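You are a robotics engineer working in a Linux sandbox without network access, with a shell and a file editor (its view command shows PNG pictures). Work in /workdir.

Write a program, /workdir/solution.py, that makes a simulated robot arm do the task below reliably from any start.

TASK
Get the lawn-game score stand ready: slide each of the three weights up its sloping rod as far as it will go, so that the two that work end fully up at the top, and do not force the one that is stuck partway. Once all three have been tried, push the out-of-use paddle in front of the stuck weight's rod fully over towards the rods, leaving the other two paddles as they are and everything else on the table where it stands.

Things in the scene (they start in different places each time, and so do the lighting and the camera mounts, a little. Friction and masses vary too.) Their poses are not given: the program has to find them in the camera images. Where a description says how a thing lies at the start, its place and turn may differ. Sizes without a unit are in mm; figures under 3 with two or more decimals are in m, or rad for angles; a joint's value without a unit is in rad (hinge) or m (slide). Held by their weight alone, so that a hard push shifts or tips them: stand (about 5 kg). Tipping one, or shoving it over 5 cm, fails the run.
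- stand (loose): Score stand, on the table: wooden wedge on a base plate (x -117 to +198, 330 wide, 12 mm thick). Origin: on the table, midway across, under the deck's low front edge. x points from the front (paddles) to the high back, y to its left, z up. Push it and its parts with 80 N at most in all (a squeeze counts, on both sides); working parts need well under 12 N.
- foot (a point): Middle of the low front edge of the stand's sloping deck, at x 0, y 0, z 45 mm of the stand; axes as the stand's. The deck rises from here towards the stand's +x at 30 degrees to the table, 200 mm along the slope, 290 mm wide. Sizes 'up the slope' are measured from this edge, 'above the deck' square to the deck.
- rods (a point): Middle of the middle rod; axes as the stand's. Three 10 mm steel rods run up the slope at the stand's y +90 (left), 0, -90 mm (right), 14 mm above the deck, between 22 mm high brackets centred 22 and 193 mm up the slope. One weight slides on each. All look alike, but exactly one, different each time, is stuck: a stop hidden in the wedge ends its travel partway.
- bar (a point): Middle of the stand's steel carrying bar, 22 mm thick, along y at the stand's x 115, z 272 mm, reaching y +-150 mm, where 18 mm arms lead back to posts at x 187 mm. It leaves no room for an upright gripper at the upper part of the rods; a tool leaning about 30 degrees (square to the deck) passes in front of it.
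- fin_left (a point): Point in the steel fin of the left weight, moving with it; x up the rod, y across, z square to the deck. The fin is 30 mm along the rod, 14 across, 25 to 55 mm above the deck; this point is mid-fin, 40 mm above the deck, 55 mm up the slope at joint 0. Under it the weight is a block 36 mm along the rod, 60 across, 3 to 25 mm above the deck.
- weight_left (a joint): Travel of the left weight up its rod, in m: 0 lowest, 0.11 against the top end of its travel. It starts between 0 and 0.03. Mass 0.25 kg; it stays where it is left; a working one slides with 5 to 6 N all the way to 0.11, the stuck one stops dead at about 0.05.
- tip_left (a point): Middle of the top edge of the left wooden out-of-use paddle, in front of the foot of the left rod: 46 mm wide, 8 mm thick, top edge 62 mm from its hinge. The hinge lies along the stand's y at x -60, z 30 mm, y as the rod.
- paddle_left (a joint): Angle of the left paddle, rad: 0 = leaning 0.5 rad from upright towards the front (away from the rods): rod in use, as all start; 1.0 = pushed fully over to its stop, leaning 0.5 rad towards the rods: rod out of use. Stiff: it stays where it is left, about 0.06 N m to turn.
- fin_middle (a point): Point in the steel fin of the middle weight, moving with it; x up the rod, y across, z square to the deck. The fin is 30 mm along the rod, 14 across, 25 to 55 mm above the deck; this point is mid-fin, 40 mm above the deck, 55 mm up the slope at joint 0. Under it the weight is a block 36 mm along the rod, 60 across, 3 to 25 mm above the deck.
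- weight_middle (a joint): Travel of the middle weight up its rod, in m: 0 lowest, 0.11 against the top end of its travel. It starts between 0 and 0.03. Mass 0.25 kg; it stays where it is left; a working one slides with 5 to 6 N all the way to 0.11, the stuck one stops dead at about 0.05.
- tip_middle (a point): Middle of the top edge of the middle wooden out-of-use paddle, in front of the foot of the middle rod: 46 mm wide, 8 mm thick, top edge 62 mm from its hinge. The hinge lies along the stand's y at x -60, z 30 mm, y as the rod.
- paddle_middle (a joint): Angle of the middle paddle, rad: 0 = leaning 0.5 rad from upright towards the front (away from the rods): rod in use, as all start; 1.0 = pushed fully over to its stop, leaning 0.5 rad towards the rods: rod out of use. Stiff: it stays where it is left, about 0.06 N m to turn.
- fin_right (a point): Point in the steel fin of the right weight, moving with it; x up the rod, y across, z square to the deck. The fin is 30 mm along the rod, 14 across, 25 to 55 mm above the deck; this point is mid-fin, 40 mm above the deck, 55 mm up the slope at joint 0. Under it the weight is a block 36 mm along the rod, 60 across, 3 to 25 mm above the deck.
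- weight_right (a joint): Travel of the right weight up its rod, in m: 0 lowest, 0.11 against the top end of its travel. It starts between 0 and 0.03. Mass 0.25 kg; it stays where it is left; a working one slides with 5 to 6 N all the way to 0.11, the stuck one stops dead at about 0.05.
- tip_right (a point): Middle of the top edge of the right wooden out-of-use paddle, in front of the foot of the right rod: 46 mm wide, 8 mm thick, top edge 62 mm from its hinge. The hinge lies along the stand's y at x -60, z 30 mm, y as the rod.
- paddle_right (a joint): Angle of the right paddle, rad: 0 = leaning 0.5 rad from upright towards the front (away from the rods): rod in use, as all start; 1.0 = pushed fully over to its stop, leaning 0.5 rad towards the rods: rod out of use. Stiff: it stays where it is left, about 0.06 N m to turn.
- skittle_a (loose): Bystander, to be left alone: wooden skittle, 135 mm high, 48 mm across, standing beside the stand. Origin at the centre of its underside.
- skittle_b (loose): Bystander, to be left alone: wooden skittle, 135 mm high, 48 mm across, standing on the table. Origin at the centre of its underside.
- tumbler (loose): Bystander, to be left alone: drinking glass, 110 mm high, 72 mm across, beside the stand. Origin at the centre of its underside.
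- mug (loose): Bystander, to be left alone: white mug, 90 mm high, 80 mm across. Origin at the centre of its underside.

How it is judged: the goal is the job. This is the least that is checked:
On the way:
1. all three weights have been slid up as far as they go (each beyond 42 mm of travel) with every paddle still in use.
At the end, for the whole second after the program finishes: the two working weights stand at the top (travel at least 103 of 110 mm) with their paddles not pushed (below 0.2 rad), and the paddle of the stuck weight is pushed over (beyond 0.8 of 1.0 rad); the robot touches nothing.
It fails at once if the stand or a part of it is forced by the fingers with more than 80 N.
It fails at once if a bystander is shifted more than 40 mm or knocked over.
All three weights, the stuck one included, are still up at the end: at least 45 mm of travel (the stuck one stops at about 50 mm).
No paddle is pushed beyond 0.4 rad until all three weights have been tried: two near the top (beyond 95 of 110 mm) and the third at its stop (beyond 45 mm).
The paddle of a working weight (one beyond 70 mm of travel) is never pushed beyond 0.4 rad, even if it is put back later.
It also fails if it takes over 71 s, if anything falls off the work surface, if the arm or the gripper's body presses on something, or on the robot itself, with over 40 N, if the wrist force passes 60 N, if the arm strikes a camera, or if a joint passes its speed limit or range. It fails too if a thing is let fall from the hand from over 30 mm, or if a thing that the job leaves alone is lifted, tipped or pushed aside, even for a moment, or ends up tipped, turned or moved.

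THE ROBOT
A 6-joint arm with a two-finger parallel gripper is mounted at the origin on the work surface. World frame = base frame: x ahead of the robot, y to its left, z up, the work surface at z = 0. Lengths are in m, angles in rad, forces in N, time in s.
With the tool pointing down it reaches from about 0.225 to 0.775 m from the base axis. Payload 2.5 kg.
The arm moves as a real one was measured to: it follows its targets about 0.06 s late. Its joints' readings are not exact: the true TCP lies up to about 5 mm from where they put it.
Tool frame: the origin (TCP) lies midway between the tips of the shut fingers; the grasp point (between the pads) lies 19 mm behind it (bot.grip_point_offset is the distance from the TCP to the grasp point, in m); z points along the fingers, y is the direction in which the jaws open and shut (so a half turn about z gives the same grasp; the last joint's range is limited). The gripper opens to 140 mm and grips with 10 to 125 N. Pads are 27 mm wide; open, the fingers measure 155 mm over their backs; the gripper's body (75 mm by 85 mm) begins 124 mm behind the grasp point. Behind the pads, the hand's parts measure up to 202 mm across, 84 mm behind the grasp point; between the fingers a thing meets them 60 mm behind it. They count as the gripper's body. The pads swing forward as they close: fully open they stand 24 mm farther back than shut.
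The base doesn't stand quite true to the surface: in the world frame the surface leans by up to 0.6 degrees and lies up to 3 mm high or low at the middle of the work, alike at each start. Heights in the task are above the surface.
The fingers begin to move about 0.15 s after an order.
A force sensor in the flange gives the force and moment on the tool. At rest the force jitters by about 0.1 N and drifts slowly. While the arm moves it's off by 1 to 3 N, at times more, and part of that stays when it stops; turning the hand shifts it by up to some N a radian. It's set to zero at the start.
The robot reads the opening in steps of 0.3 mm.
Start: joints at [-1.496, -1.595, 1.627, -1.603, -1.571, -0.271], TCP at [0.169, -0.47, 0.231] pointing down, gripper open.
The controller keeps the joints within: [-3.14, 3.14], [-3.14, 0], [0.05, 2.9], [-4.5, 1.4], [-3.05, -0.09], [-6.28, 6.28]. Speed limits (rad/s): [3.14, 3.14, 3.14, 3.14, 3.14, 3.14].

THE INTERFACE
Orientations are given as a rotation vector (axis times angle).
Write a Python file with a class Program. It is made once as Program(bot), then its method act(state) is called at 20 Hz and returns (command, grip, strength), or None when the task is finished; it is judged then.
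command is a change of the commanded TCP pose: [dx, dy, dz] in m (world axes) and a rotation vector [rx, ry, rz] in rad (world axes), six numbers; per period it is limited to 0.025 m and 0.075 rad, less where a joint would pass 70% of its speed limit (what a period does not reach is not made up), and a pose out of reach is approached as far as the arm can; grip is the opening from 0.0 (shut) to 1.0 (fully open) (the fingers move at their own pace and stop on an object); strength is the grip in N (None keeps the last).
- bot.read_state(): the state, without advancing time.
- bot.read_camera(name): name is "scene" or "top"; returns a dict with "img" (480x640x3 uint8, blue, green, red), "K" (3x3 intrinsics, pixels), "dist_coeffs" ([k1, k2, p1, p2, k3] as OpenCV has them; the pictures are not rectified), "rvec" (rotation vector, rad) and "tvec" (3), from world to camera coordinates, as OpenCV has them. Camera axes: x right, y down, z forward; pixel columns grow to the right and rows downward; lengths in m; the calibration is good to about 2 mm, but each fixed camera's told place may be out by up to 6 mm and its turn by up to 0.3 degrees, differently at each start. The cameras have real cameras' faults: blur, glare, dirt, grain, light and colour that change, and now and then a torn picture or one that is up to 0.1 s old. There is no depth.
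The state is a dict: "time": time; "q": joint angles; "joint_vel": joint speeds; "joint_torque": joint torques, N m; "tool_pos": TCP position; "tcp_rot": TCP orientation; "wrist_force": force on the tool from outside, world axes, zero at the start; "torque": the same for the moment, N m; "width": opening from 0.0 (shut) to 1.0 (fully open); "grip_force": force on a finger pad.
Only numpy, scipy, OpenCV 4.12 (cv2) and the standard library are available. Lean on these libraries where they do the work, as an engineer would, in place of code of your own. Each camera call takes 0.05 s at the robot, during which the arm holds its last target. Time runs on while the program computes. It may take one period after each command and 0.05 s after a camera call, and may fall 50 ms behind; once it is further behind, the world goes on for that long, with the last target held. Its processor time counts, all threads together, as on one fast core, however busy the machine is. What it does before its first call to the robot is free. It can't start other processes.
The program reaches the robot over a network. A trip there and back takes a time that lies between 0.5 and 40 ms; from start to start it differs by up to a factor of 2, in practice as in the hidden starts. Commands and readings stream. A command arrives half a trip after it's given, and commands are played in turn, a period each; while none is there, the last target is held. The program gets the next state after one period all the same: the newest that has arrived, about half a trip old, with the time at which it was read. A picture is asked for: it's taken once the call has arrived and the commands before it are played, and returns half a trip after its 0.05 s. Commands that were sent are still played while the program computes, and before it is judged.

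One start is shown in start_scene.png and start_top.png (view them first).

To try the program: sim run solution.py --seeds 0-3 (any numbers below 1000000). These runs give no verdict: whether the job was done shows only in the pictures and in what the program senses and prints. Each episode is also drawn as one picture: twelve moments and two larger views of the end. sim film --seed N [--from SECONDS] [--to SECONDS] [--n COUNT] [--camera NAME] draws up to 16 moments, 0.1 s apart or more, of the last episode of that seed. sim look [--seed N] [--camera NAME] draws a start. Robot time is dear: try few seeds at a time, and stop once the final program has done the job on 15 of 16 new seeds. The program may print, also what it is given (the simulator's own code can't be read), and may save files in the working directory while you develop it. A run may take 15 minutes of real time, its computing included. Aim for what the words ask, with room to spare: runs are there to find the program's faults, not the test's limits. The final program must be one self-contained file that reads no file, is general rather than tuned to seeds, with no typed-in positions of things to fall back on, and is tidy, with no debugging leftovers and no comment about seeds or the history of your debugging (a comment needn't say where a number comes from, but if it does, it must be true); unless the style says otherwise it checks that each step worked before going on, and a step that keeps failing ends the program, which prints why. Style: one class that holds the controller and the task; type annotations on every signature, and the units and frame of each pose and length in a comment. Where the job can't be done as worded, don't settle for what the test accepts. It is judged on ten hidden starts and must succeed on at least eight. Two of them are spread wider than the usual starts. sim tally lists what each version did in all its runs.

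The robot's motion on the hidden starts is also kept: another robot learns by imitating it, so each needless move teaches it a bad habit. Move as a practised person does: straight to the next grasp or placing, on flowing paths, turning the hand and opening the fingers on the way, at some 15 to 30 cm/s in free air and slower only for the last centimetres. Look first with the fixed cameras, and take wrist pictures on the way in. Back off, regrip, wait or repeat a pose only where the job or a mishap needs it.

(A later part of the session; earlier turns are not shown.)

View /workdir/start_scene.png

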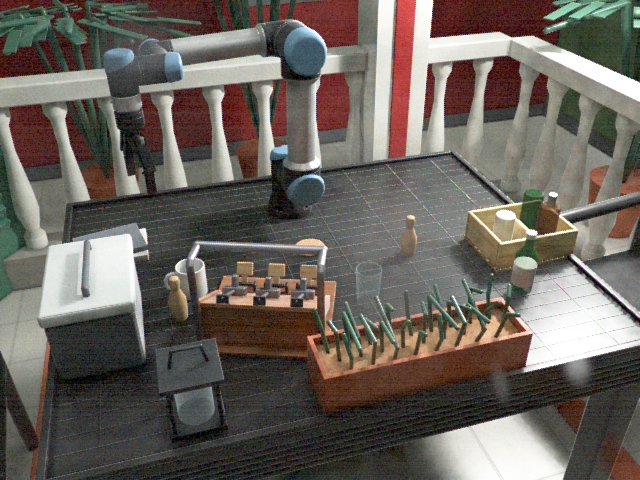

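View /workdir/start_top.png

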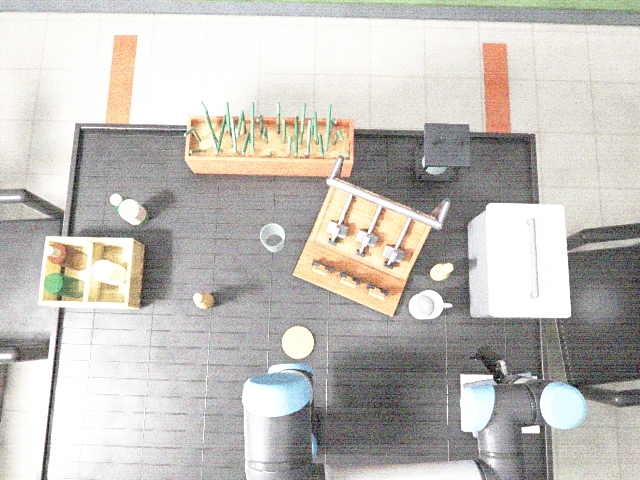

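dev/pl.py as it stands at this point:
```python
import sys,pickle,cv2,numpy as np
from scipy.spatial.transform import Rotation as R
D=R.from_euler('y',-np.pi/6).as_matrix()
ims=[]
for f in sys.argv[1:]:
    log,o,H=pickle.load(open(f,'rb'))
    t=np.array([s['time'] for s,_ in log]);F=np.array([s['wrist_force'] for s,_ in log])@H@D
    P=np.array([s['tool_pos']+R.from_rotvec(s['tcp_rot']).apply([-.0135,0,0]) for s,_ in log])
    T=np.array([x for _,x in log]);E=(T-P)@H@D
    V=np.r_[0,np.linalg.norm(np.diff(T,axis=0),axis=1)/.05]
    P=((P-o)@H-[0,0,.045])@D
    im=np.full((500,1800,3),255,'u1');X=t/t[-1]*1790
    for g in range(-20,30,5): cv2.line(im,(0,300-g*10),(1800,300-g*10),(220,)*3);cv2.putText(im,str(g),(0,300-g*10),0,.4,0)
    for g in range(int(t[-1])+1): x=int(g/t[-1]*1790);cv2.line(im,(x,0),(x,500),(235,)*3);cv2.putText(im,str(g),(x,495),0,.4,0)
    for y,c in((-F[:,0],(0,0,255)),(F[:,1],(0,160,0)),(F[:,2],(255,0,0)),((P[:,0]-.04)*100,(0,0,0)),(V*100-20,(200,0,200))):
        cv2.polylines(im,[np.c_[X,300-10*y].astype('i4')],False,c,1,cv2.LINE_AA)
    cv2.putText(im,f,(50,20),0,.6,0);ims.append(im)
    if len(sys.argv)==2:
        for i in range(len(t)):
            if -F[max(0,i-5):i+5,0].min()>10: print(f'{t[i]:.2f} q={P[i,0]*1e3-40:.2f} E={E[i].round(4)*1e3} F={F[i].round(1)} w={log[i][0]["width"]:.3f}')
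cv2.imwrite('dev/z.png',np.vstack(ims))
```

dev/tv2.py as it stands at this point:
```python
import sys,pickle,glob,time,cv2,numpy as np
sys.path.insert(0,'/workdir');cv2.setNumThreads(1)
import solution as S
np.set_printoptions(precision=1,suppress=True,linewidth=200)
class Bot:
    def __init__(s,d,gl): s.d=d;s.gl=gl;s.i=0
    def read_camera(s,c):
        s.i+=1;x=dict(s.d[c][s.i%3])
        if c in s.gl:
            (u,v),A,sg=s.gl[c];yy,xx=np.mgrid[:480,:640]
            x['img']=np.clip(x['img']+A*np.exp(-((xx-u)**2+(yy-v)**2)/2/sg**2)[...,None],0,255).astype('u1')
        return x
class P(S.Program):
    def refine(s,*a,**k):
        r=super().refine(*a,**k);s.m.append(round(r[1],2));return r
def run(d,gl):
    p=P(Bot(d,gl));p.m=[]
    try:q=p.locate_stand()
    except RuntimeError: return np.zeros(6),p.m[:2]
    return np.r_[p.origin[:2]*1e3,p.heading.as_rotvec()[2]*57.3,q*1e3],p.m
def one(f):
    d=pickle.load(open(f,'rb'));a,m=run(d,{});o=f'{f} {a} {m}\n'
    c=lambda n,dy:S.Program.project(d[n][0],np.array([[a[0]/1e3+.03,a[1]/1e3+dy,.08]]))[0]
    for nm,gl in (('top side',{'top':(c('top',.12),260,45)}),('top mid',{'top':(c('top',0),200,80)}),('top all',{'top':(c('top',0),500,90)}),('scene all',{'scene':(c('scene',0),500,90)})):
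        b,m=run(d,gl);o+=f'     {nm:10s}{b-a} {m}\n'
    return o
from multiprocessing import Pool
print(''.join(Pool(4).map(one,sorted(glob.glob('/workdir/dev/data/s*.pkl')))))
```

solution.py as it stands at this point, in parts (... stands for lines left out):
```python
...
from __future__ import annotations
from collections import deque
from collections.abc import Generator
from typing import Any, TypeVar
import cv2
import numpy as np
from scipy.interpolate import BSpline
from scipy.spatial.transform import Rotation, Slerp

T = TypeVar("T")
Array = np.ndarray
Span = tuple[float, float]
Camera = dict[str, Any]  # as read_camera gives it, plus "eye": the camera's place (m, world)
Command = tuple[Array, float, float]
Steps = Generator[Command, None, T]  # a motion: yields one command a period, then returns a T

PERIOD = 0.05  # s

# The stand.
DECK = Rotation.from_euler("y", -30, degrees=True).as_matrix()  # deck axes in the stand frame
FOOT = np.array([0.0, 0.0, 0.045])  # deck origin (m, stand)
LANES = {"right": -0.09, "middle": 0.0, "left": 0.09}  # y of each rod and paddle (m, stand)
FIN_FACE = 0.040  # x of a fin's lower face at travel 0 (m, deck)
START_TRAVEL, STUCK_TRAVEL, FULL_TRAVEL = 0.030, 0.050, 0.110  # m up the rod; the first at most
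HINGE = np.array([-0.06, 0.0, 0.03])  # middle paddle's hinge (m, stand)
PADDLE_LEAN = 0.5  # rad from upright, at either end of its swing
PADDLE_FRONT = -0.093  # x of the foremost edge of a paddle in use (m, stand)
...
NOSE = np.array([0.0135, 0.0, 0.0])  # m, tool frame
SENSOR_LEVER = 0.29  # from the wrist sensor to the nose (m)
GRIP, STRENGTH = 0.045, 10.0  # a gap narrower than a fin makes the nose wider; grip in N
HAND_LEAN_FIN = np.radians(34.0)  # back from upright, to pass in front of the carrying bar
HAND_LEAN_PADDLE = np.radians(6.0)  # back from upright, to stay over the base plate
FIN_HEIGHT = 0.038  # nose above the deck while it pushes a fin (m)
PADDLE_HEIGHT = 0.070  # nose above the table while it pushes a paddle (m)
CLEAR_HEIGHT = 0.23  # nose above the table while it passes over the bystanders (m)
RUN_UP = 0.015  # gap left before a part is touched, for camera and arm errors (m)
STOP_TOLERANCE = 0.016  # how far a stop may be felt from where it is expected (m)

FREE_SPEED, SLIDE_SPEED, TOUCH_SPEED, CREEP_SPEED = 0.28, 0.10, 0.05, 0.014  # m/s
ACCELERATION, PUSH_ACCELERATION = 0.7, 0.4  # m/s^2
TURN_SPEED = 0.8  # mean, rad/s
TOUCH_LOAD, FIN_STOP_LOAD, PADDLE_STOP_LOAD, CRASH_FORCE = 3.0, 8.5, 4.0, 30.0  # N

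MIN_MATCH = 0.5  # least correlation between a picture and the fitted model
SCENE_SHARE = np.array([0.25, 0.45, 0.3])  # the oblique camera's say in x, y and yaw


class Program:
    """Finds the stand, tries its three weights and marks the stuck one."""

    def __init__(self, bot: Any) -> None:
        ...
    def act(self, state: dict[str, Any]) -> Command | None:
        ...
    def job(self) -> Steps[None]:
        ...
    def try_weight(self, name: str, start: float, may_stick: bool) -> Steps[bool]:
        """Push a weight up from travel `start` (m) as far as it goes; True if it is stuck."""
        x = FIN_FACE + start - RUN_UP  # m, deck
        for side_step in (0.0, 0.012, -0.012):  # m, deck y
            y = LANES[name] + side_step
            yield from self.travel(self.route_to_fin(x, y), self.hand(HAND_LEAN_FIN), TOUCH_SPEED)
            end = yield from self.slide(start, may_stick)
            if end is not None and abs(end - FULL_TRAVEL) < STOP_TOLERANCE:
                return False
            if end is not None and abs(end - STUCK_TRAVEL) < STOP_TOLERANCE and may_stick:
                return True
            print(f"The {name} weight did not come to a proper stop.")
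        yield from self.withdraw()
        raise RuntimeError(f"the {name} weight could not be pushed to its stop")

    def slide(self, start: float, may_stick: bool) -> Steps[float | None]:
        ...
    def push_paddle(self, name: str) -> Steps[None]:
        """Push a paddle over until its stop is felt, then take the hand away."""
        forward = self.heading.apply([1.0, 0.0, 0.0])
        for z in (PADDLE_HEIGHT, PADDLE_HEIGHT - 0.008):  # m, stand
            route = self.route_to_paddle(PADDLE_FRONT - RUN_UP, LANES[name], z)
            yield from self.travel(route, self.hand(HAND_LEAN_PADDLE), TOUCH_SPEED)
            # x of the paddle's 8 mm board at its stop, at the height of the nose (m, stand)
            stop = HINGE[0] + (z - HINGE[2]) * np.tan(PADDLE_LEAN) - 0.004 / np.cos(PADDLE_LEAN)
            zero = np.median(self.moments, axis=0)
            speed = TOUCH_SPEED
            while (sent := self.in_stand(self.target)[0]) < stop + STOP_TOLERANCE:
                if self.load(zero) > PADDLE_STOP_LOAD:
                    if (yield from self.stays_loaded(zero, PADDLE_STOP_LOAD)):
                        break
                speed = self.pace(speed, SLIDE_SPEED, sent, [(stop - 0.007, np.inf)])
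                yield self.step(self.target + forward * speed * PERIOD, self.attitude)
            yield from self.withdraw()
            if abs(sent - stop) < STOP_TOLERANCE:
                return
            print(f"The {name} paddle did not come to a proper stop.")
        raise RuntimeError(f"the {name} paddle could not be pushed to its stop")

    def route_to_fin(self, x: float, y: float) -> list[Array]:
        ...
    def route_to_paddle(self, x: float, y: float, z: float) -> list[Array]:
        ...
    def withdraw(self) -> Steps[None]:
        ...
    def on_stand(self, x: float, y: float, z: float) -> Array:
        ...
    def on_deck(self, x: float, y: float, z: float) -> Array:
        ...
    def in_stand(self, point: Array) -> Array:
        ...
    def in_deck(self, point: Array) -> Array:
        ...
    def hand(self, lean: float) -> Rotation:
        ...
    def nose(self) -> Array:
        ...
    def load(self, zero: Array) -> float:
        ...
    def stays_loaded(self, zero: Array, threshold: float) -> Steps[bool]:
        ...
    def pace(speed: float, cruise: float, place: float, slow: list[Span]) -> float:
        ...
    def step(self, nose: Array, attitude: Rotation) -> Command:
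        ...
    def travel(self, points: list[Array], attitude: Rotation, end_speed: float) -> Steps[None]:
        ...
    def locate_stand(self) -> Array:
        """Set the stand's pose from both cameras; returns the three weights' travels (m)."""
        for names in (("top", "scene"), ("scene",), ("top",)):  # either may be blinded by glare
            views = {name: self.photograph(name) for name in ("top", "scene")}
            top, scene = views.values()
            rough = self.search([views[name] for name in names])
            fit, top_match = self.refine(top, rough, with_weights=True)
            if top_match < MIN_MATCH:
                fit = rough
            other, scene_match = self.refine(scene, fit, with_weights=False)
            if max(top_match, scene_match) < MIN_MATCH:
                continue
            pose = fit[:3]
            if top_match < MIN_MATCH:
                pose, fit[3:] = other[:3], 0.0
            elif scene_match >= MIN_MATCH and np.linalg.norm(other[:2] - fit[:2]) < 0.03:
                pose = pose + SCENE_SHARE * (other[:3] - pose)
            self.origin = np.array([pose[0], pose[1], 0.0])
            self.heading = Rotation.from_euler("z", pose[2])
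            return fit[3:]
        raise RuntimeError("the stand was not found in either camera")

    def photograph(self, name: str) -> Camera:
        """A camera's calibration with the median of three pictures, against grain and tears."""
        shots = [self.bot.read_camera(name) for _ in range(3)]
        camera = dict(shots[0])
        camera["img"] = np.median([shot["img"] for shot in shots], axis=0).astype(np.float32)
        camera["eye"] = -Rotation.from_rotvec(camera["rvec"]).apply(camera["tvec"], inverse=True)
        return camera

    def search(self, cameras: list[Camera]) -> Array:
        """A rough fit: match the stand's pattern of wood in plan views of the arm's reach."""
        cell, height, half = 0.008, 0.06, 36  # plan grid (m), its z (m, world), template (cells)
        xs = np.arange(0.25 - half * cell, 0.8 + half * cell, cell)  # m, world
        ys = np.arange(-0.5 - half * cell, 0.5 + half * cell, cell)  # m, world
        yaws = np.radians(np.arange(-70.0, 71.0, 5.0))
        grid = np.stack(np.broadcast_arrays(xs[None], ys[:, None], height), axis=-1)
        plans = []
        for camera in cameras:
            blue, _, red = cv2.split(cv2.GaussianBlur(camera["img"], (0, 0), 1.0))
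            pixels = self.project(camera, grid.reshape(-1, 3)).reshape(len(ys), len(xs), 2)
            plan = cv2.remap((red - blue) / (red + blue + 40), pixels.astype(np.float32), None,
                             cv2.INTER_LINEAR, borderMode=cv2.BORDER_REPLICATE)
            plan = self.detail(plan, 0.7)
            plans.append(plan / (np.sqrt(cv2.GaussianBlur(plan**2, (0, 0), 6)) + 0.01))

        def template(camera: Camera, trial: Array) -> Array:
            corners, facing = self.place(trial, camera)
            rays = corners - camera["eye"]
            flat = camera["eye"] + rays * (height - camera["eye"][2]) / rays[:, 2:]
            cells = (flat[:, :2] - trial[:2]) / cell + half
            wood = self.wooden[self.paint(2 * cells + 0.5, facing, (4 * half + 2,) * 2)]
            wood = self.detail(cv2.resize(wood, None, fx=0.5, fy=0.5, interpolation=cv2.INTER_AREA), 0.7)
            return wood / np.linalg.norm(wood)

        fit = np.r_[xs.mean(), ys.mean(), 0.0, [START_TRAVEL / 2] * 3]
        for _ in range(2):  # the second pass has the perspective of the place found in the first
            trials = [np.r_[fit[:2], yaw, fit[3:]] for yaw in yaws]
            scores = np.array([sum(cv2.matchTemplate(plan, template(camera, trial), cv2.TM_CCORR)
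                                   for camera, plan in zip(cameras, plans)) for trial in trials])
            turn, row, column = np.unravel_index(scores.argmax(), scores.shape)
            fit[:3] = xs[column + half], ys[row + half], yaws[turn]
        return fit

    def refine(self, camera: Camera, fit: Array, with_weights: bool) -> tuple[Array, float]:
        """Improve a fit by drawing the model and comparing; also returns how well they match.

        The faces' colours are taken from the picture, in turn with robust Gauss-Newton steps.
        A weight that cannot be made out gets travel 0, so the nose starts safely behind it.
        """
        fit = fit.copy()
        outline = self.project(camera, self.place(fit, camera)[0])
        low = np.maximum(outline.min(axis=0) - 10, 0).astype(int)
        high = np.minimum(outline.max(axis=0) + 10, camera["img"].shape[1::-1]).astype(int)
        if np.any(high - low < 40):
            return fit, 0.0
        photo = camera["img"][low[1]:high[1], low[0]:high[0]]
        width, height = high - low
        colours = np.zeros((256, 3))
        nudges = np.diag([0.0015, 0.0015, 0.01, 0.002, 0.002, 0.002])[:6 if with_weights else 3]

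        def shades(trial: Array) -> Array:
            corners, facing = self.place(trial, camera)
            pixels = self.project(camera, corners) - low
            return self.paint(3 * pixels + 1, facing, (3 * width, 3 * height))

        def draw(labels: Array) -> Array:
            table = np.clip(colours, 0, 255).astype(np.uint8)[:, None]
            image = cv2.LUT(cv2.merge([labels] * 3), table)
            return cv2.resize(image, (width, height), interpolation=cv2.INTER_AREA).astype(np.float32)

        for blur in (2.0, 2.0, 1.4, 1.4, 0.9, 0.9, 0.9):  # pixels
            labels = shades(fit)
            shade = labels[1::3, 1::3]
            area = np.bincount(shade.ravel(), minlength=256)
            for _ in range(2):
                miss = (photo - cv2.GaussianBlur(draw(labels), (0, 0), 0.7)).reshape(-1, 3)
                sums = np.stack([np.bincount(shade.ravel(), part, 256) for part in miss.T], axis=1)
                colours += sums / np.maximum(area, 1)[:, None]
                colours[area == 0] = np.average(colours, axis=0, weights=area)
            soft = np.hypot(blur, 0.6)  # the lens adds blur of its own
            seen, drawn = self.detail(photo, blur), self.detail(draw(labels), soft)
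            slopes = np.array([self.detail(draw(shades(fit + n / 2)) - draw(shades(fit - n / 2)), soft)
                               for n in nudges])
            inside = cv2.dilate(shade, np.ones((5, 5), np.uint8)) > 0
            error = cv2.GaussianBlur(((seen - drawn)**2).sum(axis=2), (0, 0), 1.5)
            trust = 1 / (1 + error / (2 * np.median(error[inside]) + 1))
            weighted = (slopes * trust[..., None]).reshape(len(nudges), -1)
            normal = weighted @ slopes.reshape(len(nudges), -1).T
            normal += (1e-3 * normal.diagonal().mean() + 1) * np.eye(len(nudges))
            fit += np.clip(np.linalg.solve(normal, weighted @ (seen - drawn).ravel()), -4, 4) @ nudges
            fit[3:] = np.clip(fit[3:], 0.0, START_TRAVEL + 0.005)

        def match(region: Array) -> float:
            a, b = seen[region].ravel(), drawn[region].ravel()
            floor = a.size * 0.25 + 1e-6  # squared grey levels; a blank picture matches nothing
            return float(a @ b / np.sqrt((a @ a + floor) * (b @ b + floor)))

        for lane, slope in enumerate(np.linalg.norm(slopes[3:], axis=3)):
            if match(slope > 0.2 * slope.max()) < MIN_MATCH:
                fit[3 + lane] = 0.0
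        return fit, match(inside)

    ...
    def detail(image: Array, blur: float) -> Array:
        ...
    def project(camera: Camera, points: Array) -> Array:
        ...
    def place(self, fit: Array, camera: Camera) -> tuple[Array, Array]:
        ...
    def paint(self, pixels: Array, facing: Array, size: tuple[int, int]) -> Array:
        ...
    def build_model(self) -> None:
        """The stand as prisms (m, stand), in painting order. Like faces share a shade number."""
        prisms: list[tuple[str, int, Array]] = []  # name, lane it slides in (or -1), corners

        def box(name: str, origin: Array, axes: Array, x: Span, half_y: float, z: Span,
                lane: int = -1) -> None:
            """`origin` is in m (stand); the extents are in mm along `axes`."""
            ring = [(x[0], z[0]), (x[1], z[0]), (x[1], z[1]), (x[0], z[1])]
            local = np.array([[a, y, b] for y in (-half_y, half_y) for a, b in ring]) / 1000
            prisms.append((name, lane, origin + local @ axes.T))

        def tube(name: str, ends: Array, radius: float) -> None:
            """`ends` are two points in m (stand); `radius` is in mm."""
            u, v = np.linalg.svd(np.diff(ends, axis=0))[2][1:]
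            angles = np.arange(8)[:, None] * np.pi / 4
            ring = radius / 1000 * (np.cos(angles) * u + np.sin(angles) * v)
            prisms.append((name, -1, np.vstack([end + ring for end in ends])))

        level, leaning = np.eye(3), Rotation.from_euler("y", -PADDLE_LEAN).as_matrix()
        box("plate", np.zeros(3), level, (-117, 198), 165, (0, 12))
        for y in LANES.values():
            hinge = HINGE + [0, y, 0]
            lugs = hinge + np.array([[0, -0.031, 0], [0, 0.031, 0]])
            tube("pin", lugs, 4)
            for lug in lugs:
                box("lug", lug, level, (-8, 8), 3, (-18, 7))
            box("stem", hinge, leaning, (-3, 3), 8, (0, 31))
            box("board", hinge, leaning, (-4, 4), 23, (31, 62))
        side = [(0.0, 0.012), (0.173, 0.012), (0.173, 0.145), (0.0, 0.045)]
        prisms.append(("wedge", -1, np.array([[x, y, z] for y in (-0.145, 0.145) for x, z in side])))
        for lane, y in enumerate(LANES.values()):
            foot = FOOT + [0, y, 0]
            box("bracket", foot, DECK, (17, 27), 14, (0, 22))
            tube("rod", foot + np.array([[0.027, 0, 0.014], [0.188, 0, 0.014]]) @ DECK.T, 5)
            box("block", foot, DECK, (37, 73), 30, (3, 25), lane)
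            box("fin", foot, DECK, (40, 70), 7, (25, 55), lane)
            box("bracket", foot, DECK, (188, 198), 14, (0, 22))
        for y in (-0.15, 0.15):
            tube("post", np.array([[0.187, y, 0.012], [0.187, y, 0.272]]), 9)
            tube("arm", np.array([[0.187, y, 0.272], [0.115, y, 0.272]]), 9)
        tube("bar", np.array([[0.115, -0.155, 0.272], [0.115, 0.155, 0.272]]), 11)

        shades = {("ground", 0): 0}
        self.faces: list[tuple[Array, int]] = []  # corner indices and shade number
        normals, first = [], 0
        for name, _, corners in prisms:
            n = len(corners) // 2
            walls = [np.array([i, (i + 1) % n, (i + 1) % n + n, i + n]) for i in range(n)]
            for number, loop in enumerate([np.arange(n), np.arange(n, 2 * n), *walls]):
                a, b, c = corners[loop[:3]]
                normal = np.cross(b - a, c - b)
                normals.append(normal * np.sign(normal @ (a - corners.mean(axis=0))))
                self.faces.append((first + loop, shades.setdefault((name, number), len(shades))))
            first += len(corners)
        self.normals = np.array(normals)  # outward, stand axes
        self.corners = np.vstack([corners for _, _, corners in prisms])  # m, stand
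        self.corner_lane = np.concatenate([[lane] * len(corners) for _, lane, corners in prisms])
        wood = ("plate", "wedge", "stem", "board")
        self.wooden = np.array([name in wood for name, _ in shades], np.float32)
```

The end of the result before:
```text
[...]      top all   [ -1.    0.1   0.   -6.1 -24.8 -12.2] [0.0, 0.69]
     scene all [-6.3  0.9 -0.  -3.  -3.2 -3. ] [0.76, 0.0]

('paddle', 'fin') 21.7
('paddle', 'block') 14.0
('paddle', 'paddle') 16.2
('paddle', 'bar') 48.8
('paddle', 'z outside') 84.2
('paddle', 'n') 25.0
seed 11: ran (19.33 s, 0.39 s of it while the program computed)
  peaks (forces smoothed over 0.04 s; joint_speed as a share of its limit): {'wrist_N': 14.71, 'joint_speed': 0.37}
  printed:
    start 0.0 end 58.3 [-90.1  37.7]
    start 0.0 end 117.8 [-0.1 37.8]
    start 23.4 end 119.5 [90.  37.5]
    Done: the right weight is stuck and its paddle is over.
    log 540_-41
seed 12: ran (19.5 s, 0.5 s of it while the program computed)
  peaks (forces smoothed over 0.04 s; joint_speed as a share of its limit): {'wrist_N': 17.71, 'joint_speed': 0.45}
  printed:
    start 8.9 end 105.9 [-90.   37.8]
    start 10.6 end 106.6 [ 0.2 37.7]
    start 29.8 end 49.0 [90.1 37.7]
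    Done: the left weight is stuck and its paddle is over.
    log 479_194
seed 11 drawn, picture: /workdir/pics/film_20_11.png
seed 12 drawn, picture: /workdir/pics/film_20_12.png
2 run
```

```bash
cd /workdir; cat > dev/conv.py <<'E'
import sys,pickle,glob,time,cv2,numpy as np,types
cv2.setNumThreads(1)
np.set_printoptions(precision=1,suppress=True,linewidth=200)
src=open('/workdir/solution.py').read()
B="for blur in (2.0, 2.0, 1.4, 1.4, 0.9, 0.9, 0.9):"
V={'base':[],
'long':[(B,"for blur in (2.0,)*6+(1.4,)*5+(.9,)*3:")],
'part':[("(name, number), len","(name, number*(name=='wedge')), len")],
'partlong':[("(name, number), len","(name, number*(name=='wedge')), len"),(B,"for blur in (2.0,)*6+(1.4,)*5+(.9,)*3:")],
'part1':[("(name, number), len","(name, number*(name=='wedge')), len"),("for _ in range(2):\n                miss","for _ in range(1):\n                miss"),("GaussianBlur(draw(labels), (0, 0), 0.7)","GaussianBlur(draw(labels), (0, 0), 0.1)")],
}
class Bot:
    def __init__(s,d): s.d=d;s.i=0
    def read_camera(s,c): s.i+=1;return s.d[c][s.i%3]
def one(a):
    v,f=a;t=src
    for x,y in V[v]: assert x in t;t=t.replace(x,y)
    M=types.ModuleType('m');exec(t,M.__dict__)
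    p=M.Program(Bot(pickle.load(open(f,'rb'))));c=[p.photograph('top'),p.photograph('scene')];r=p.search(c)
    r=p.refine(c[0],r,True)[0];o=[]
    for k in (0,1):
        R=[p.refine(c[k],np.r_[r[:3]+d,[.015]*3 if k==0 else r[3:]],k==0) for d in ([.009,.005,.04],[-.009,-.005,.04],[.009,-.005,-.04],[-.009,.005,-.04])]
        A=np.array([x[0] for x in R])*[1e3,1e3,57.3,1e3,1e3,1e3];o.append((np.ptp(A,axis=0),np.median(A,0),np.mean([x[1] for x in R])))
    return o
from multiprocessing import Pool
F=sorted(glob.glob('/workdir/dev/data/s*.pkl'))
for v in sys.argv[1:] or V:
    O=Pool(4).map(one,[(v,f) for f in F]);print(v)
    for k in (0,1): P=np.array([o[k][0] for o in O]);m=[o[k][2] for o in O];print('  spread mean',P.mean(0),'max',P.max(0),'match',np.round([min(m),np.mean(m)],2)*100)
    d=np.array([o[1][1]-o[0][1] for o in O]);print('  diff',d.mean(0)[:3],d.std(0)[:3],[ (O[i][0][1],O[i][1][1][0].round(1)) for i in (0,1,11,12)])
E
OPENBLAS_NUM_THREADS=1 python3 dev/conv.py; python3 dev/pl.py dev/log_*.pkl
```

View /workdir/dev/z.png

```text
base
  spread mean [7.8 5.4 0.9 7.1 7.1 9.4] max [12.8 12.4  1.5 25.6 26.  26.1] match [68. 75.]
  spread mean [8.9 3.7 0.5 0.  0.  0. ] max [22.7  9.   2.4  0.   0.   0. ] match [44. 63.]
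  diff [-1.9 -0.   0.1] [4.7 4.9 0.3] [(array([ 502.8, -144.2,  -23.7,   10.7,    7.4,   14.6]), np.float64(492.7)), (array([510.7,  25.2,   7. ,  17.9,   3.8,   1.8]), np.float64(514.6)), (array([544.3, -39.8,  -3.3,  22.2,  11.8,  19.6]), np.float64(541.7)), (array([477.2, 199.1,  25.4,   2.1,   4.9,  24.4]), np.float64(484.1))]
long
  spread mean [4.7 4.1 0.4 5.2 6.2 5.4] max [10.  13.5  0.9 15.3 25.6 14.3] match [71. 78.]
  spread mean [5.2 1.7 0.3 0.  0.  0. ] max [13.7  9.3  2.9  0.   0.   0. ] match [58. 66.]
  diff [-1.1 -0.8  0.1] [6.4 5.8 0.3] [(array([ 503.1, -143.2,  -23.6,   10.6,    6.6,   13.5]), np.float64(487.6)), (array([511.6,  25.7,   7. ,  20.9,   6.4,   4.1]), np.float64(515.5)), (array([544.8, -40. ,  -3.3,  25.8,  13.8,  21.7]), np.float64(543.0)), (array([477.8, 199.3,  25.3,   4.2,   6.3,  25.6]), np.float64(487.7))]
part
  spread mean [0.5 2.4 0.6 1.8 5.2 4.7] max [ 1.7 13.   1.7 10.4 29.1 21.9] match [55. 69.]
  spread mean [2.7 1.3 0.6 0.  0.  0. ] max [33.1  5.1  1.9  0.   0.   0. ] match [40. 51.]
  diff [ 0.5 -0.7 -0.3] [7.8 4.8 0.4] [(array([ 501.7, -139.1,  -23.4,    9.6,    5.9,   12.5]), np.float64(487.9)), (array([509.9,  26.5,   7.1,   0. ,   0. ,   0. ]), np.float64(518.1)), (array([542.1, -39. ,  -3. ,   0. ,   0. ,  10.9]), np.float64(543.2)), (array([477.2, 200.7,  25.5,   1.2,   4.4,  24.5]), np.float64(489.6))]
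partlong
  spread mean [0.2 2.1 0.3 1.1 3.9 4.7] max [ 1.  15.1  1.8 14.5 29.2 22. ] match [56. 70.]
  spread mean [2.7 0.3 0.1 0.  0.  0. ] max [40.6  2.5  0.6  0.   0.   0. ] match [46. 52.]
  diff [ 0.2 -0.8 -0.3] [8.6 5.  0.3] [(array([ 501.7, -139.1,  -23.4,    8.7,    5.9,   11.8]), np.float64(482.1)), (array([509.9,  26.6,   7.1,   0. ,   0. ,   0. ]), np.float64(518.7)), (array([542.1, -39.1,  -3. ,   0. ,   0. ,  11. ]), np.float64(543.4)), (array([477.2, 200.9,  25.4,   1.7,   4.5,  24.3]), np.float64(489.4))]
part1
  spread mean [0.3 2.  0.4 1.1 4.1 4.2] max [ 1.1 12.9  1.8  9.5 29.1 22. ] match [56. 70.]
  spread mean [2.5 1.  0.4 0.  0.  0. ] max [32.8  3.9  1.6  0.   0.   0. ] match [41. 51.]
  diff [ 0.2 -0.7 -0.3] [8.  4.9 0.4] [(array([ 501.7, -139.2,  -23.4,    9.7,    5.9,   12.6]), np.float64(486.0)), (array([510. ,  26.4,   7.1,   0. ,   0. ,   0. ]), np.float64(518.1)), (array([542.1, -39. ,  -3. ,   0. ,   0. ,  11. ]), np.float64(543.2)), (array([477.4, 200.9,  25.5,   1.6,   4.5,  24.6]), np.float64(489.8))]
```

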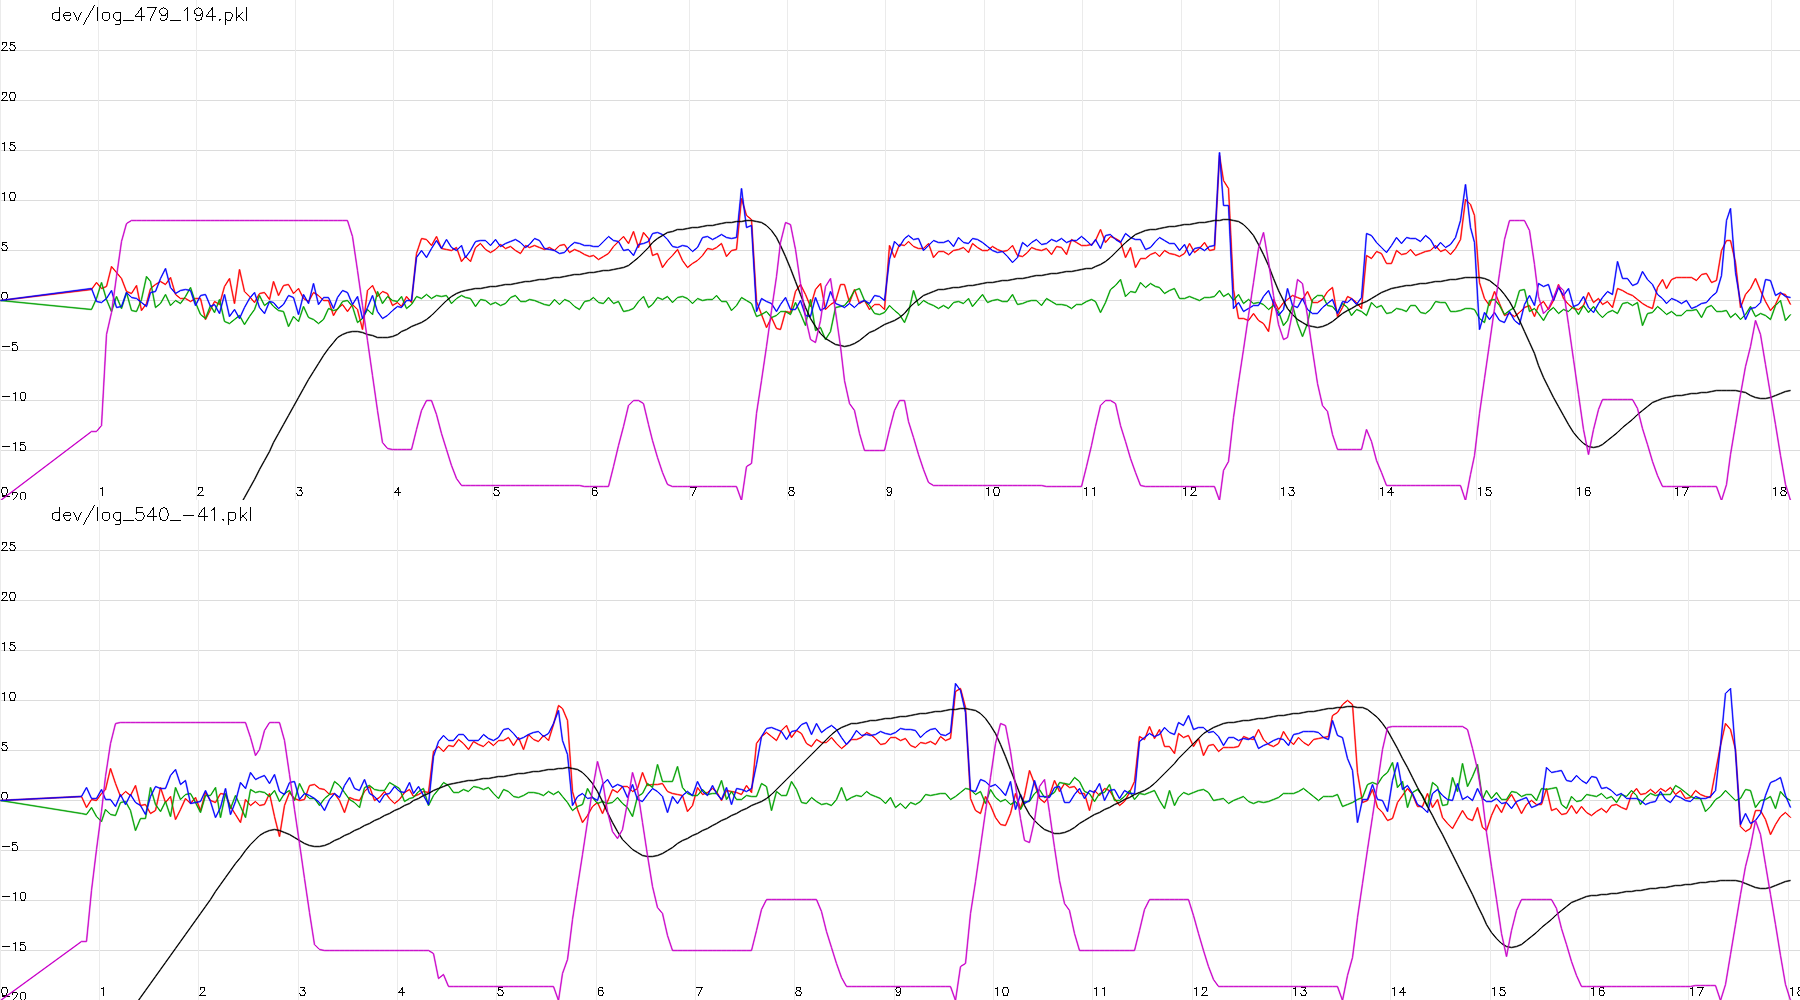

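```bash
cd /workdir; python3 - <<'E'
s=open('dev/conv.py').read()
a=s.index("V={");b=s.index("class Bot")
s=s[:a]+'''PH='photo = camera["img"][low[1]:high[1], low[0]:high[0]]'
def col(k,l): return (PH,PH+f";b_,g_,r_=cv2.split(photo);S_=b_+g_+r_+90;photo=cv2.merge([100+{k}*(r_-b_)/S_,128+{k}*(g_-(r_+b_)/2)/S_,128+{l}*np.log(S_/400)])")
def two(n): return [(B,f"for it,blur in enumerate((2.2,)*{n}+(1.4,)*2+(.9,)*2):"),("labels = shades(fit)\\n",f"merge=self.part if it<{n} else np.arange(256,dtype='u1');labels = shades(fit)\\n"),("return self.paint(3 * pixels + 1, facing, (3 * width, 3 * height))","return cv2.LUT(self.paint(3 * pixels + 1, facing, (3 * width, 3 * height)),merge)"),("        wood = (\\"plate","        self.part=np.zeros(256,'u1');self.part[:len(shades)]=[shades[n,k*(n=='wedge')] for n,k in shades]\\n        wood = (\\"plate")]
PART=("(name, number), len","(name, number*(name=='wedge')), len")
V={'two':two(4),'two c':two(4)+[col(400,40)],'two c2':two(4)+[col(400,20)],'two c3':two(4)+[col(400,70)],'part c':[PART,col(400,40)],'part c2':[PART,col(400,20)]}
'''+s[b:]
open('dev/conv.py','w').write(s)
E
OPENBLAS_NUM_THREADS=1 python3 dev/conv.py
```

```text
two
  spread mean [0.6 3.4 0.3 2.4 4.3 1. ] max [ 2.3 15.5  1.  30.  30.8  3.6] match [71. 79.]
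  spread mean [3.5 0.7 0.2 0.  0.  0. ] max [37.9  4.3  2.4  0.   0.   0. ] match [51. 66.]
  diff [ 0.  -1.3  0. ] [6.8 5.3 0.3] [(array([ 503.1, -140.1,  -23.3,   12.5,    8.4,   15.5]), np.float64(493.1)), (array([510. ,  26.1,   7. ,  22.2,   7.9,   5.5]), np.float64(516.2)), (array([541.4, -39.5,  -3.1,  29.4,  17.3,  25.3]), np.float64(542.0)), (array([477.3, 200.5,  25.4,   5.9,   8.2,  27.8]), np.float64(488.1))]
two c
  spread mean [0.1 0.  0.  2.2 0.3 0.4] max [ 0.5  0.1  0.  30.7  1.1  1.6] match [75. 85.]
  spread mean [3.1 1.3 0.5 0.  0.  0. ] max [34.4 12.6  5.1  0.   0.   0. ] match [32. 44.]
  diff [ 1.5 -1.2  0.2] [6.9 4.9 0.2] [(array([ 500.8, -140. ,  -23.5,   13. ,    9. ,   15.9]), np.float64(497.4)), (array([506.2,  26. ,   7.1,  21.6,   7.2,   5.4]), np.float64(516.3)), (array([539. , -39.1,  -3.3,  15.1,  18.3,  26.6]), np.float64(541.1)), (array([474.5, 199.1,  25.4,   5. ,   7.4,  27.2]), np.float64(488.6))]
two c2
  spread mean [0.4 0.1 0.  2.3 0.6 0.8] max [ 4.3  0.3  0.2 31.   4.2  3.9] match [73. 87.]
  spread mean [3.6 1.7 0.7 0.  0.  0. ] max [34.9 12.7  6.2  0.   0.   0. ] match [26. 40.]
  diff [ 1.1 -1.2  0.2] [7.  4.7 0.3] [(array([ 500.4, -139.9,  -23.5,   12.9,    9.2,   15.7]), np.float64(496.6)), (array([505.5,  26. ,   7.1,  22.2,   7.7,   6. ]), np.float64(515.9)), (array([536.9, -39. ,  -3.3,  15.3,  20.4,  28.8]), np.float64(540.1)), (array([473.7, 198.7,  25.3,   5.7,   8. ,  28. ]), np.float64(487.8))]
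two c3
  spread mean [0.1 0.1 0.  2.2 0.3 0.3] max [ 0.6  0.2  0.1 29.8  1.7  1.5] match [76. 83.]
  spread mean [2.9 0.9 0.4 0.  0.  0. ] max [34.3 10.   4.3  0.   0.   0. ] match [41. 50.]
  diff [ 1.7 -1.2  0.1] [6.6 5.  0.2] [(array([ 501.5, -140.3,  -23.5,   12.8,    8.8,   15.8]), np.float64(497.4)), (array([507.4,  26.1,   7.1,  21. ,   6.6,   4.7]), np.float64(516.7)), (array([540.2, -39.3,  -3.2,  14.8,  17.3,  25.7]), np.float64(542.2)), (array([475.3, 199.5,  25.4,   4.2,   6.5,  26.6]), np.float64(488.6))]
part c
  spread mean [0.1 0.  0.  2.2 0.5 4. ] max [ 0.2  0.1  0.1 26.9  1.7 28.2] match [72. 82.]
  spread mean [3.2 1.6 0.7 0.  0.  0. ] max [34.5 12.3  5.3  0.   0.   0. ] match [24. 37.]
  diff [ 1.1 -0.4 -0. ] [6.7 4.5 0.2] [(array([ 501. , -139.8,  -23.5,   11.8,    7.6,   14.7]), np.float64(498.0)), (array([506.5,  26.1,   7.1,  20.9,   6.4,   4.6]), np.float64(516.9)), (array([541.2, -39. ,  -3.2,   0. ,  14.6,  23.2]), np.float64(541.6)), (array([475.1, 199.5,  25.4,   4. ,   6.4,  26.3]), np.float64(488.4))]
part c2
  spread mean [0.1 0.1 0.  2.7 0.8 4.3] max [ 0.4  0.3  0.1 27.2  2.4 28.4] match [73. 85.]
  spread mean [4.1 2.  1.  0.  0.  0. ] max [34.7 12.6  5.9  0.   0.   0. ] match [20. 34.]
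  diff [ 0.6 -0.4  0.1] [6.5 4.3 0.3] [(array([ 500.8, -139.8,  -23.5,   11.8,    7.9,   14.4]), np.float64(498.0)), (array([505.7,  26. ,   7.1,  21.6,   7.1,   5.4]), np.float64(516.2)), (array([540.9, -39. ,  -3.3,   0. ,  14.9,  23.5]), np.float64(540.9)), (array([474.2, 198.9,  25.5,   4.9,   7.1,  27.1]), np.float64(487.5))]
```

```bash
cd /workdir; python3 - <<'E'
s=open('solution.py').read()
def rep(a,b):
    global s
    assert s.count(a)==1,a
    s=s.replace(a,b)
rep('''        photo = camera["img"][low[1]:high[1], low[0]:high[0]]
''','''        photo = camera["tones"][low[1]:high[1], low[0]:high[0]]
''')
rep('''        camera["eye"] = -Rot''','''        blue, green, red = cv2.split(camera["img"])
        light = blue + green + red + 90
        camera["tones"] = 128 + cv2.merge([COLOUR_GAIN[name] * (red - blue) / light,
                                           COLOUR_GAIN[name] * (green - (red + blue) / 2) / light,
                                           70 * np.log(light / 300)])
        camera["eye"] = -Rot''')
rep('''Camera = dict[str, Any]  # as read_camera gives it, plus "eye": the camera's place (m, world)
''','''Camera = dict[str, Any]  # as read_camera gives it, plus "tones" and "eye": see photograph()
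''')
rep('''median of three pictures, against grain and tears."""''','''median of three pictures, against grain and tears.

        "tones" is the picture as two colour ratios, which shadows hardly change, and brightness.
        "eye" is the camera's place (m, world).
        """''')
rep("SCENE_SHARE = np.array([0.25, 0.45, 0.3])",'COLOUR_GAIN = {"top": 350.0, "scene": 100.0}  # how much colour counts against brightness\nSCENE_SHARE = np.array([0.2, 0.45, 0.3])')
rep("fit[:2]) < 0.03:","fit[:2]) < 0.022:")
rep("def shades(trial: Array) -> Array:","def shades(trial: Array, by_part: bool) -> Array:")
rep("return self.paint(3 * pixels + 1, facing, (3 * width, 3 * height))","labels = self.paint(3 * pixels + 1, facing, (3 * width, 3 * height))\n            return cv2.LUT(labels, self.part_shade) if by_part else labels")
rep('''        for blur in (2.0, 2.0, 1.4, 1.4, 0.9, 0.9, 0.9):  # pixels
            labels = shades(fit)
''','''        for blur in (2.2, 2.2, 2.2, 2.2, 1.4, 1.4, 0.9, 0.9):  # pixels
            by_part = blur > 2  # one colour a part at first: narrow faces would soak up a shift
            labels = shades(fit, by_part)
''')
rep('''            slopes = np.array([self.detail(draw(shades(fit + n / 2)) - draw(shades(fit - n / 2)), soft)
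                               for n in nudges])
''','''            changes = (draw(shades(fit + nudge / 2, by_part)) - draw(shades(fit - nudge / 2, by_part))
                       for nudge in nudges)
            slopes = np.array([self.detail(change, soft) for change in changes])
''')
rep('''        wood = ("plate"''','''        self.part_shade = np.zeros(256, np.uint8)  # one shade for all faces of a small part
        for (name, _), shade in shades.items():
            self.part_shade[shade] = shade if name == "wedge" else shades[name, 0]
        wood = ("plate"''')
rep('''< STOP_TOLERANCE:
                return False''','''< STOP_TOLERANCE:
                # The top end shows where the stand is more exactly than the cameras do.
                self.origin = self.on_stand(end - FULL_TRAVEL, 0.0, 0.0)
                return False''')
rep("STOP_TOLERANCE = 0.016","STOP_TOLERANCE = 0.018")
open('solution.py','w').write(s)
c=open('dev/conv.py').read()
a=c.index("PH=");b=c.index("class Bot")
open('dev/conv.py','w').write(c[:a]+'''V={'now':[],'40':[('"scene": 100.0','"scene": 40.0')],'170':[('"scene": 100.0','"scene": 170.0')]}\n'''+c[b:])
E
export OPENBLAS_NUM_THREADS=1; python3 dev/conv.py; python3 dev/tv2.py
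```

```text
now
  spread mean [0.1 0.1 0.  2.1 0.4 0.4] max [ 0.4  0.2  0.1 29.8  2.4  2. ] match [76. 82.]
  spread mean [2.5 0.9 0.3 0.  0.  0. ] max [22.6  6.6  2.   0.   0.   0. ] match [55. 61.]
  diff [ 1.5 -1.   0.1] [7.8 5.1 0.2] [(array([ 501.7, -140.3,  -23.5,   12.8,    8.8,   15.7]), np.float64(485.5)), (array([507.7,  26.2,   7.1,  21.1,   6.9,   4.9]), np.float64(516.6)), (array([540.5, -39.4,  -3.2,  14.6,  17. ,  25.4]), np.float64(543.2)), (array([475.4, 199.6,  25.4,   4.4,   6.9,  26.9]), np.float64(488.4))]
40
  spread mean [0.1 0.1 0.  2.1 0.4 0.4] max [ 0.4  0.2  0.1 29.8  2.4  2. ] match [76. 82.]
  spread mean [2.1 1.3 0.2 0.  0.  0. ] max [14.6 10.3  0.9  0.   0.   0. ] match [56. 62.]
  diff [ 1.5 -1.   0.1] [7.7 5.1 0.2] [(array([ 501.7, -140.3,  -23.5,   12.8,    8.8,   15.7]), np.float64(485.6)), (array([507.7,  26.2,   7.1,  21.1,   6.9,   4.9]), np.float64(516.6)), (array([540.5, -39.4,  -3.2,  14.6,  17. ,  25.4]), np.float64(543.0)), (array([475.4, 199.6,  25.4,   4.4,   6.9,  26.9]), np.float64(488.3))]
170
  spread mean [0.1 0.1 0.  2.1 0.4 0.4] max [ 0.4  0.2  0.1 29.8  2.4  2. ] match [76. 82.]
  spread mean [2.8 0.6 0.3 0.  0.  0. ] max [29.9  3.1  3.   0.   0.   0. ] match [52. 58.]
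  diff [ 1.5 -1.1  0.1] [7.6 5.1 0.2] [(array([ 501.7, -140.3,  -23.5,   12.8,    8.8,   15.7]), np.float64(486.6)), (array([507.7,  26.2,   7.1,  21.1,   6.9,   4.9]), np.float64(516.9)), (array([540.5, -39.4,  -3.2,  14.6,  17. ,  25.4]), np.float64(543.0)), (array([475.4, 199.6,  25.4,   4.4,   6.9,  26.9]), np.float64(488.4))]
/workdir/dev/data/s00.pkl [ 498.1 -138.2  -23.5   12.8    8.8   15.8] [0.84, 0.71]
     top side  [  0.1  -0.2  -0.1  -0.   -2.5 -15.8] [0.65, 0.71]
     top mid   [-15.1   2.5   0.2 -12.8  -8.8 -15.8] [0.3, 0.71]
     top all   [-15.1   2.5   0.2 -12.8  -8.8 -15.8] [-0.0, 0.71]
     scene all [ 3.6 -2.  -0.1  0.   0.   0. ] [0.84, -0.0]
/workdir/dev/data/s01.pkl [509.5  20.8   7.2  21.2   7.    5. ] [0.85, 0.7]
     top side  [-0.2  0.7 -0.  -1.5 -7.  -5. ] [0.64, 0.69]
     top mid   [  7.2  -7.2   0.3 -21.2  -7.   -5. ] [0.44, 0.67]
     top all   [  7.2  -7.2   0.3 -21.2  -7.   -5. ] [-0.0, 0.67]
     scene all [-1.9  5.4 -0.1  0.   0.   0. ] [0.85, -0.0]
/workdir/dev/data/s02.pkl [519.1 -51.8  -4.2   6.8  12.7  21.1] [0.85, 0.57]
     top side  [  0.6  -0.3  -0.1  -0.5 -12.7 -21.1] [0.64, 0.56]
     top mid   [  0.6  -0.4  -0.   -6.8 -12.7 -21.1] [0.58, 0.57]
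     top all   [ -2.8   2.    0.   -6.8 -12.7 -21.1] [-0.0, 0.57]
     scene all [ 0.7 -1.7 -0.   0.   0.   0. ] [0.85, -0.0]
/workdir/dev/data/s03.pkl [535.3  36.6  -1.3   9.3  21.2  19.8] [0.84, 0.56]
     top side  [  0.2   0.4   0.   -0.5 -21.2 -19.8] [0.6, 0.54]
     top mid   [  5.6   0.2  -0.1  -9.3 -21.2 -19.8] [0.42, 0.55]
     top all   [  5.6   0.2  -0.1  -9.3 -21.2 -19.8] [-0.0, 0.55]
     scene all [-1.3 -0.1  0.  -0.1 -0.   0. ] [0.84, -0.0]
/workdir/dev/data/s04.pkl [512.8 -49.3  -0.5  19.1   5.7  28.3] [0.87, 0.55]
     top side  [  0.3  -0.   -0.2  -0.8  -1.4 -28.3] [0.63, 0.55]
     top mid   [  0.4  -0.3   0.  -19.1  -5.7 -28.3] [0.58, 0.54]
     top all   [ -4.1   1.3   0.1 -19.1  -5.7 -28.3] [-0.0, 0.55]
     scene all [ 0.9 -1.1 -0.   0.   0.   0. ] [0.87, -0.0]
/workdir/dev/data/s05.pkl [510.9 115.5   5.7   2.3  20.5  15.5] [0.76, 0.62]
     top side  [  0.5   0.6   0.2  -1.6 -20.5 -15.5] [0.52, 0.57]
     top mid   [ -0.3  -2.2   0.3  -2.3 -20.5 -15.5] [0.19, 0.61]
     top all   [ -0.3  -2.2   0.3  -2.3 -20.5 -15.5] [-0.0, 0.61]
     scene all [ 0.2  1.8 -0.2  0.   0.   0. ] [0.76, -0.0]
/workdir/dev/data/s06.pkl [ 537.7 -109.8   -6.2   13.1   25.3    5.9] [0.82, 0.69]
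     top side  [  0.6   0.   -0.3  -0.1 -25.3  -5.9] [0.56, 0.68]
     top mid   [  1.2  -0.5  -0.2 -13.1 -25.3  -5.9] [0.51, 0.68]
     top all   [  3.7  -0.4   0.1 -13.1 -25.3  -5.9] [-0.0, 0.69]
     scene all [-0.9  0.3 -0.1  0.   0.   0. ] [0.82, -0.0]
/workdir/dev/data/s07.pkl [546.4  13.7   3.8   7.7  30.6  19.4] [0.83, 0.6]
     top side  [  1.7   0.5  -0.2  -2.1  -2.8 -19.4] [0.59, 0.59]
     top mid   [ -3.9   3.8  -0.1  -7.7 -30.6 -19.4] [0.49, 0.59]
     top all   [ -3.9   3.8  -0.1  -7.7 -30.6 -19.4] [-0.0, 0.59]
     scene all [ 0.9 -3.1  0.1  0.   0.   0. ] [0.83, -0.0]
/workdir/dev/data/s08.pkl [545.9 167.6  -1.1  19.4  17.7  17.7] [0.82, 0.55]
     top side  [ -0.7   0.7   0.    0.1 -17.7 -17.7] [0.61, 0.55]
     top mid   [  0.2   0.5   0.1 -19.4 -17.7 -17.7] [0.56, 0.54]
     top all   [ 13.2  -1.1  -0.2 -19.4 -17.7 -17.7] [-0.0, 0.55]
     scene all [-3.2  1.   0.1 -0.  -0.1 -0. ] [0.82, -0.0]
/workdir/dev/data/s09.pkl [556.9 -27.8   0.6  23.5   9.8  22.1] [0.8, 0.68]
     top side  [  2.4   0.5  -0.4 -23.5  -9.8 -22.1] [0.53, 0.66]
     top mid   [ -6.5   0.7   0.2 -23.5  -9.8 -22.1] [0.3, 0.67]
     top all   [ -6.5   0.7   0.2 -23.5  -9.8 -22.1] [-0.0, 0.67]
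     scene all [ 1.5 -0.6 -0.1  0.   0.   0. ] [0.8, -0.0]
/workdir/dev/data/s10.pkl [506.6 -64.5  -6.    7.4  27.1   4.3] [0.87, 0.64]
     top side  [  0.2   0.1  -0.3   1.1 -27.1  -4.3] [0.61, 0.63]
     top mid   [  6.2   2.9   0.1  -7.4 -27.1  -4.3] [0.48, 0.64]
     top all   [  6.2   2.9   0.1  -7.4 -27.1  -4.3] [-0.0, 0.64]
     scene all [-1.6 -2.5 -0.   0.   0.   0.1] [0.87, -0.0]
/workdir/dev/data/s11.pkl [540.9 -41.5  -3.3   0.   16.8  25.2] [0.75, 0.61]
     top side  [  2.4  -2.6  -0.1   0.  -16.8 -25.2] [0.37, 0.62]
     top mid   [  2.4  -2.6  -0.1   0.  -16.8 -25.2] [0.02, 0.62]
     top all   [  2.4  -2.6  -0.1   0.  -16.8 -25.2] [-0.0, 0.62]
     scene all [-0.5  2.   0.1 28.9  0.5  0.4] [0.76, -0.0]
/workdir/dev/data/s12.pkl [478.1 195.   25.5   4.2   6.5  26.7] [0.82, 0.65]
     top side  [  0.1   0.4   0.1  -1.4  -6.5 -26.7] [0.64, 0.61]
     top mid   [  1.2   1.   -0.1  -4.2  -6.5 -26.7] [0.51, 0.61]
     top all   [ 10.5  -5.7   0.   -4.2  -6.5 -26.7] [-0.0, 0.6]
     scene all [-2.6  4.6 -0.1  0.   0.   0. ] [0.82, -0.0]
/workdir/dev/data/s13.pkl [548.5 183.9  -1.8   7.5  15.4  26. ] [0.78, 0.56]
     top side  [  0.1  -2.    0.   -7.5 -15.4 -26. ] [0.49, 0.55]
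     top mid   [  0.1  -2.    0.   -7.5 -15.4 -26. ] [0.08, 0.16, 0.35, 0.55]
     top all   [  0.1  -2.    0.   -7.5 -15.4 -26. ] [-0.0, 0.55]
     scene all [-0.1  2.2 -0.   0.   0.   0. ] [0.78, -0.0]
/workdir/dev/data/s14.pkl [526.5 -11.5   8.4  15.1   9.6  29.5] [0.84, 0.59]
     top side  [  0.6   0.1  -0.3  -1.3  -3.5 -29.5] [0.6, 0.56]
     top mid   [ -0.8  -1.    0.  -15.1  -9.6 -29.5] [0.47, 0.57]
     top all   [ -0.8  -1.    0.  -15.1  -9.6 -29.5] [-0.0, 0.57]
     scene all [ 0.1  1.  -0.   0.   0.   0. ] [0.84, -0.0]
/workdir/dev/data/s15.pkl [526.3 193.1  -3.3   9.9  28.9  16.7] [0.78, 0.63]
     top side  [  1.7   0.8  -0.5  -2.1  -3.6 -16.7] [0.53, 0.62]
     top mid   [  3.   -0.3  -0.1  -9.9 -28.9 -16.7] [0.4, 0.62]
     top all   [  3.   -0.3  -0.1  -9.9 -28.9 -16.7] [-0.0, 0.62]
     scene all [-0.8  0.6  0.1  0.1  0.1  0.2] [0.79, -0.0]
```

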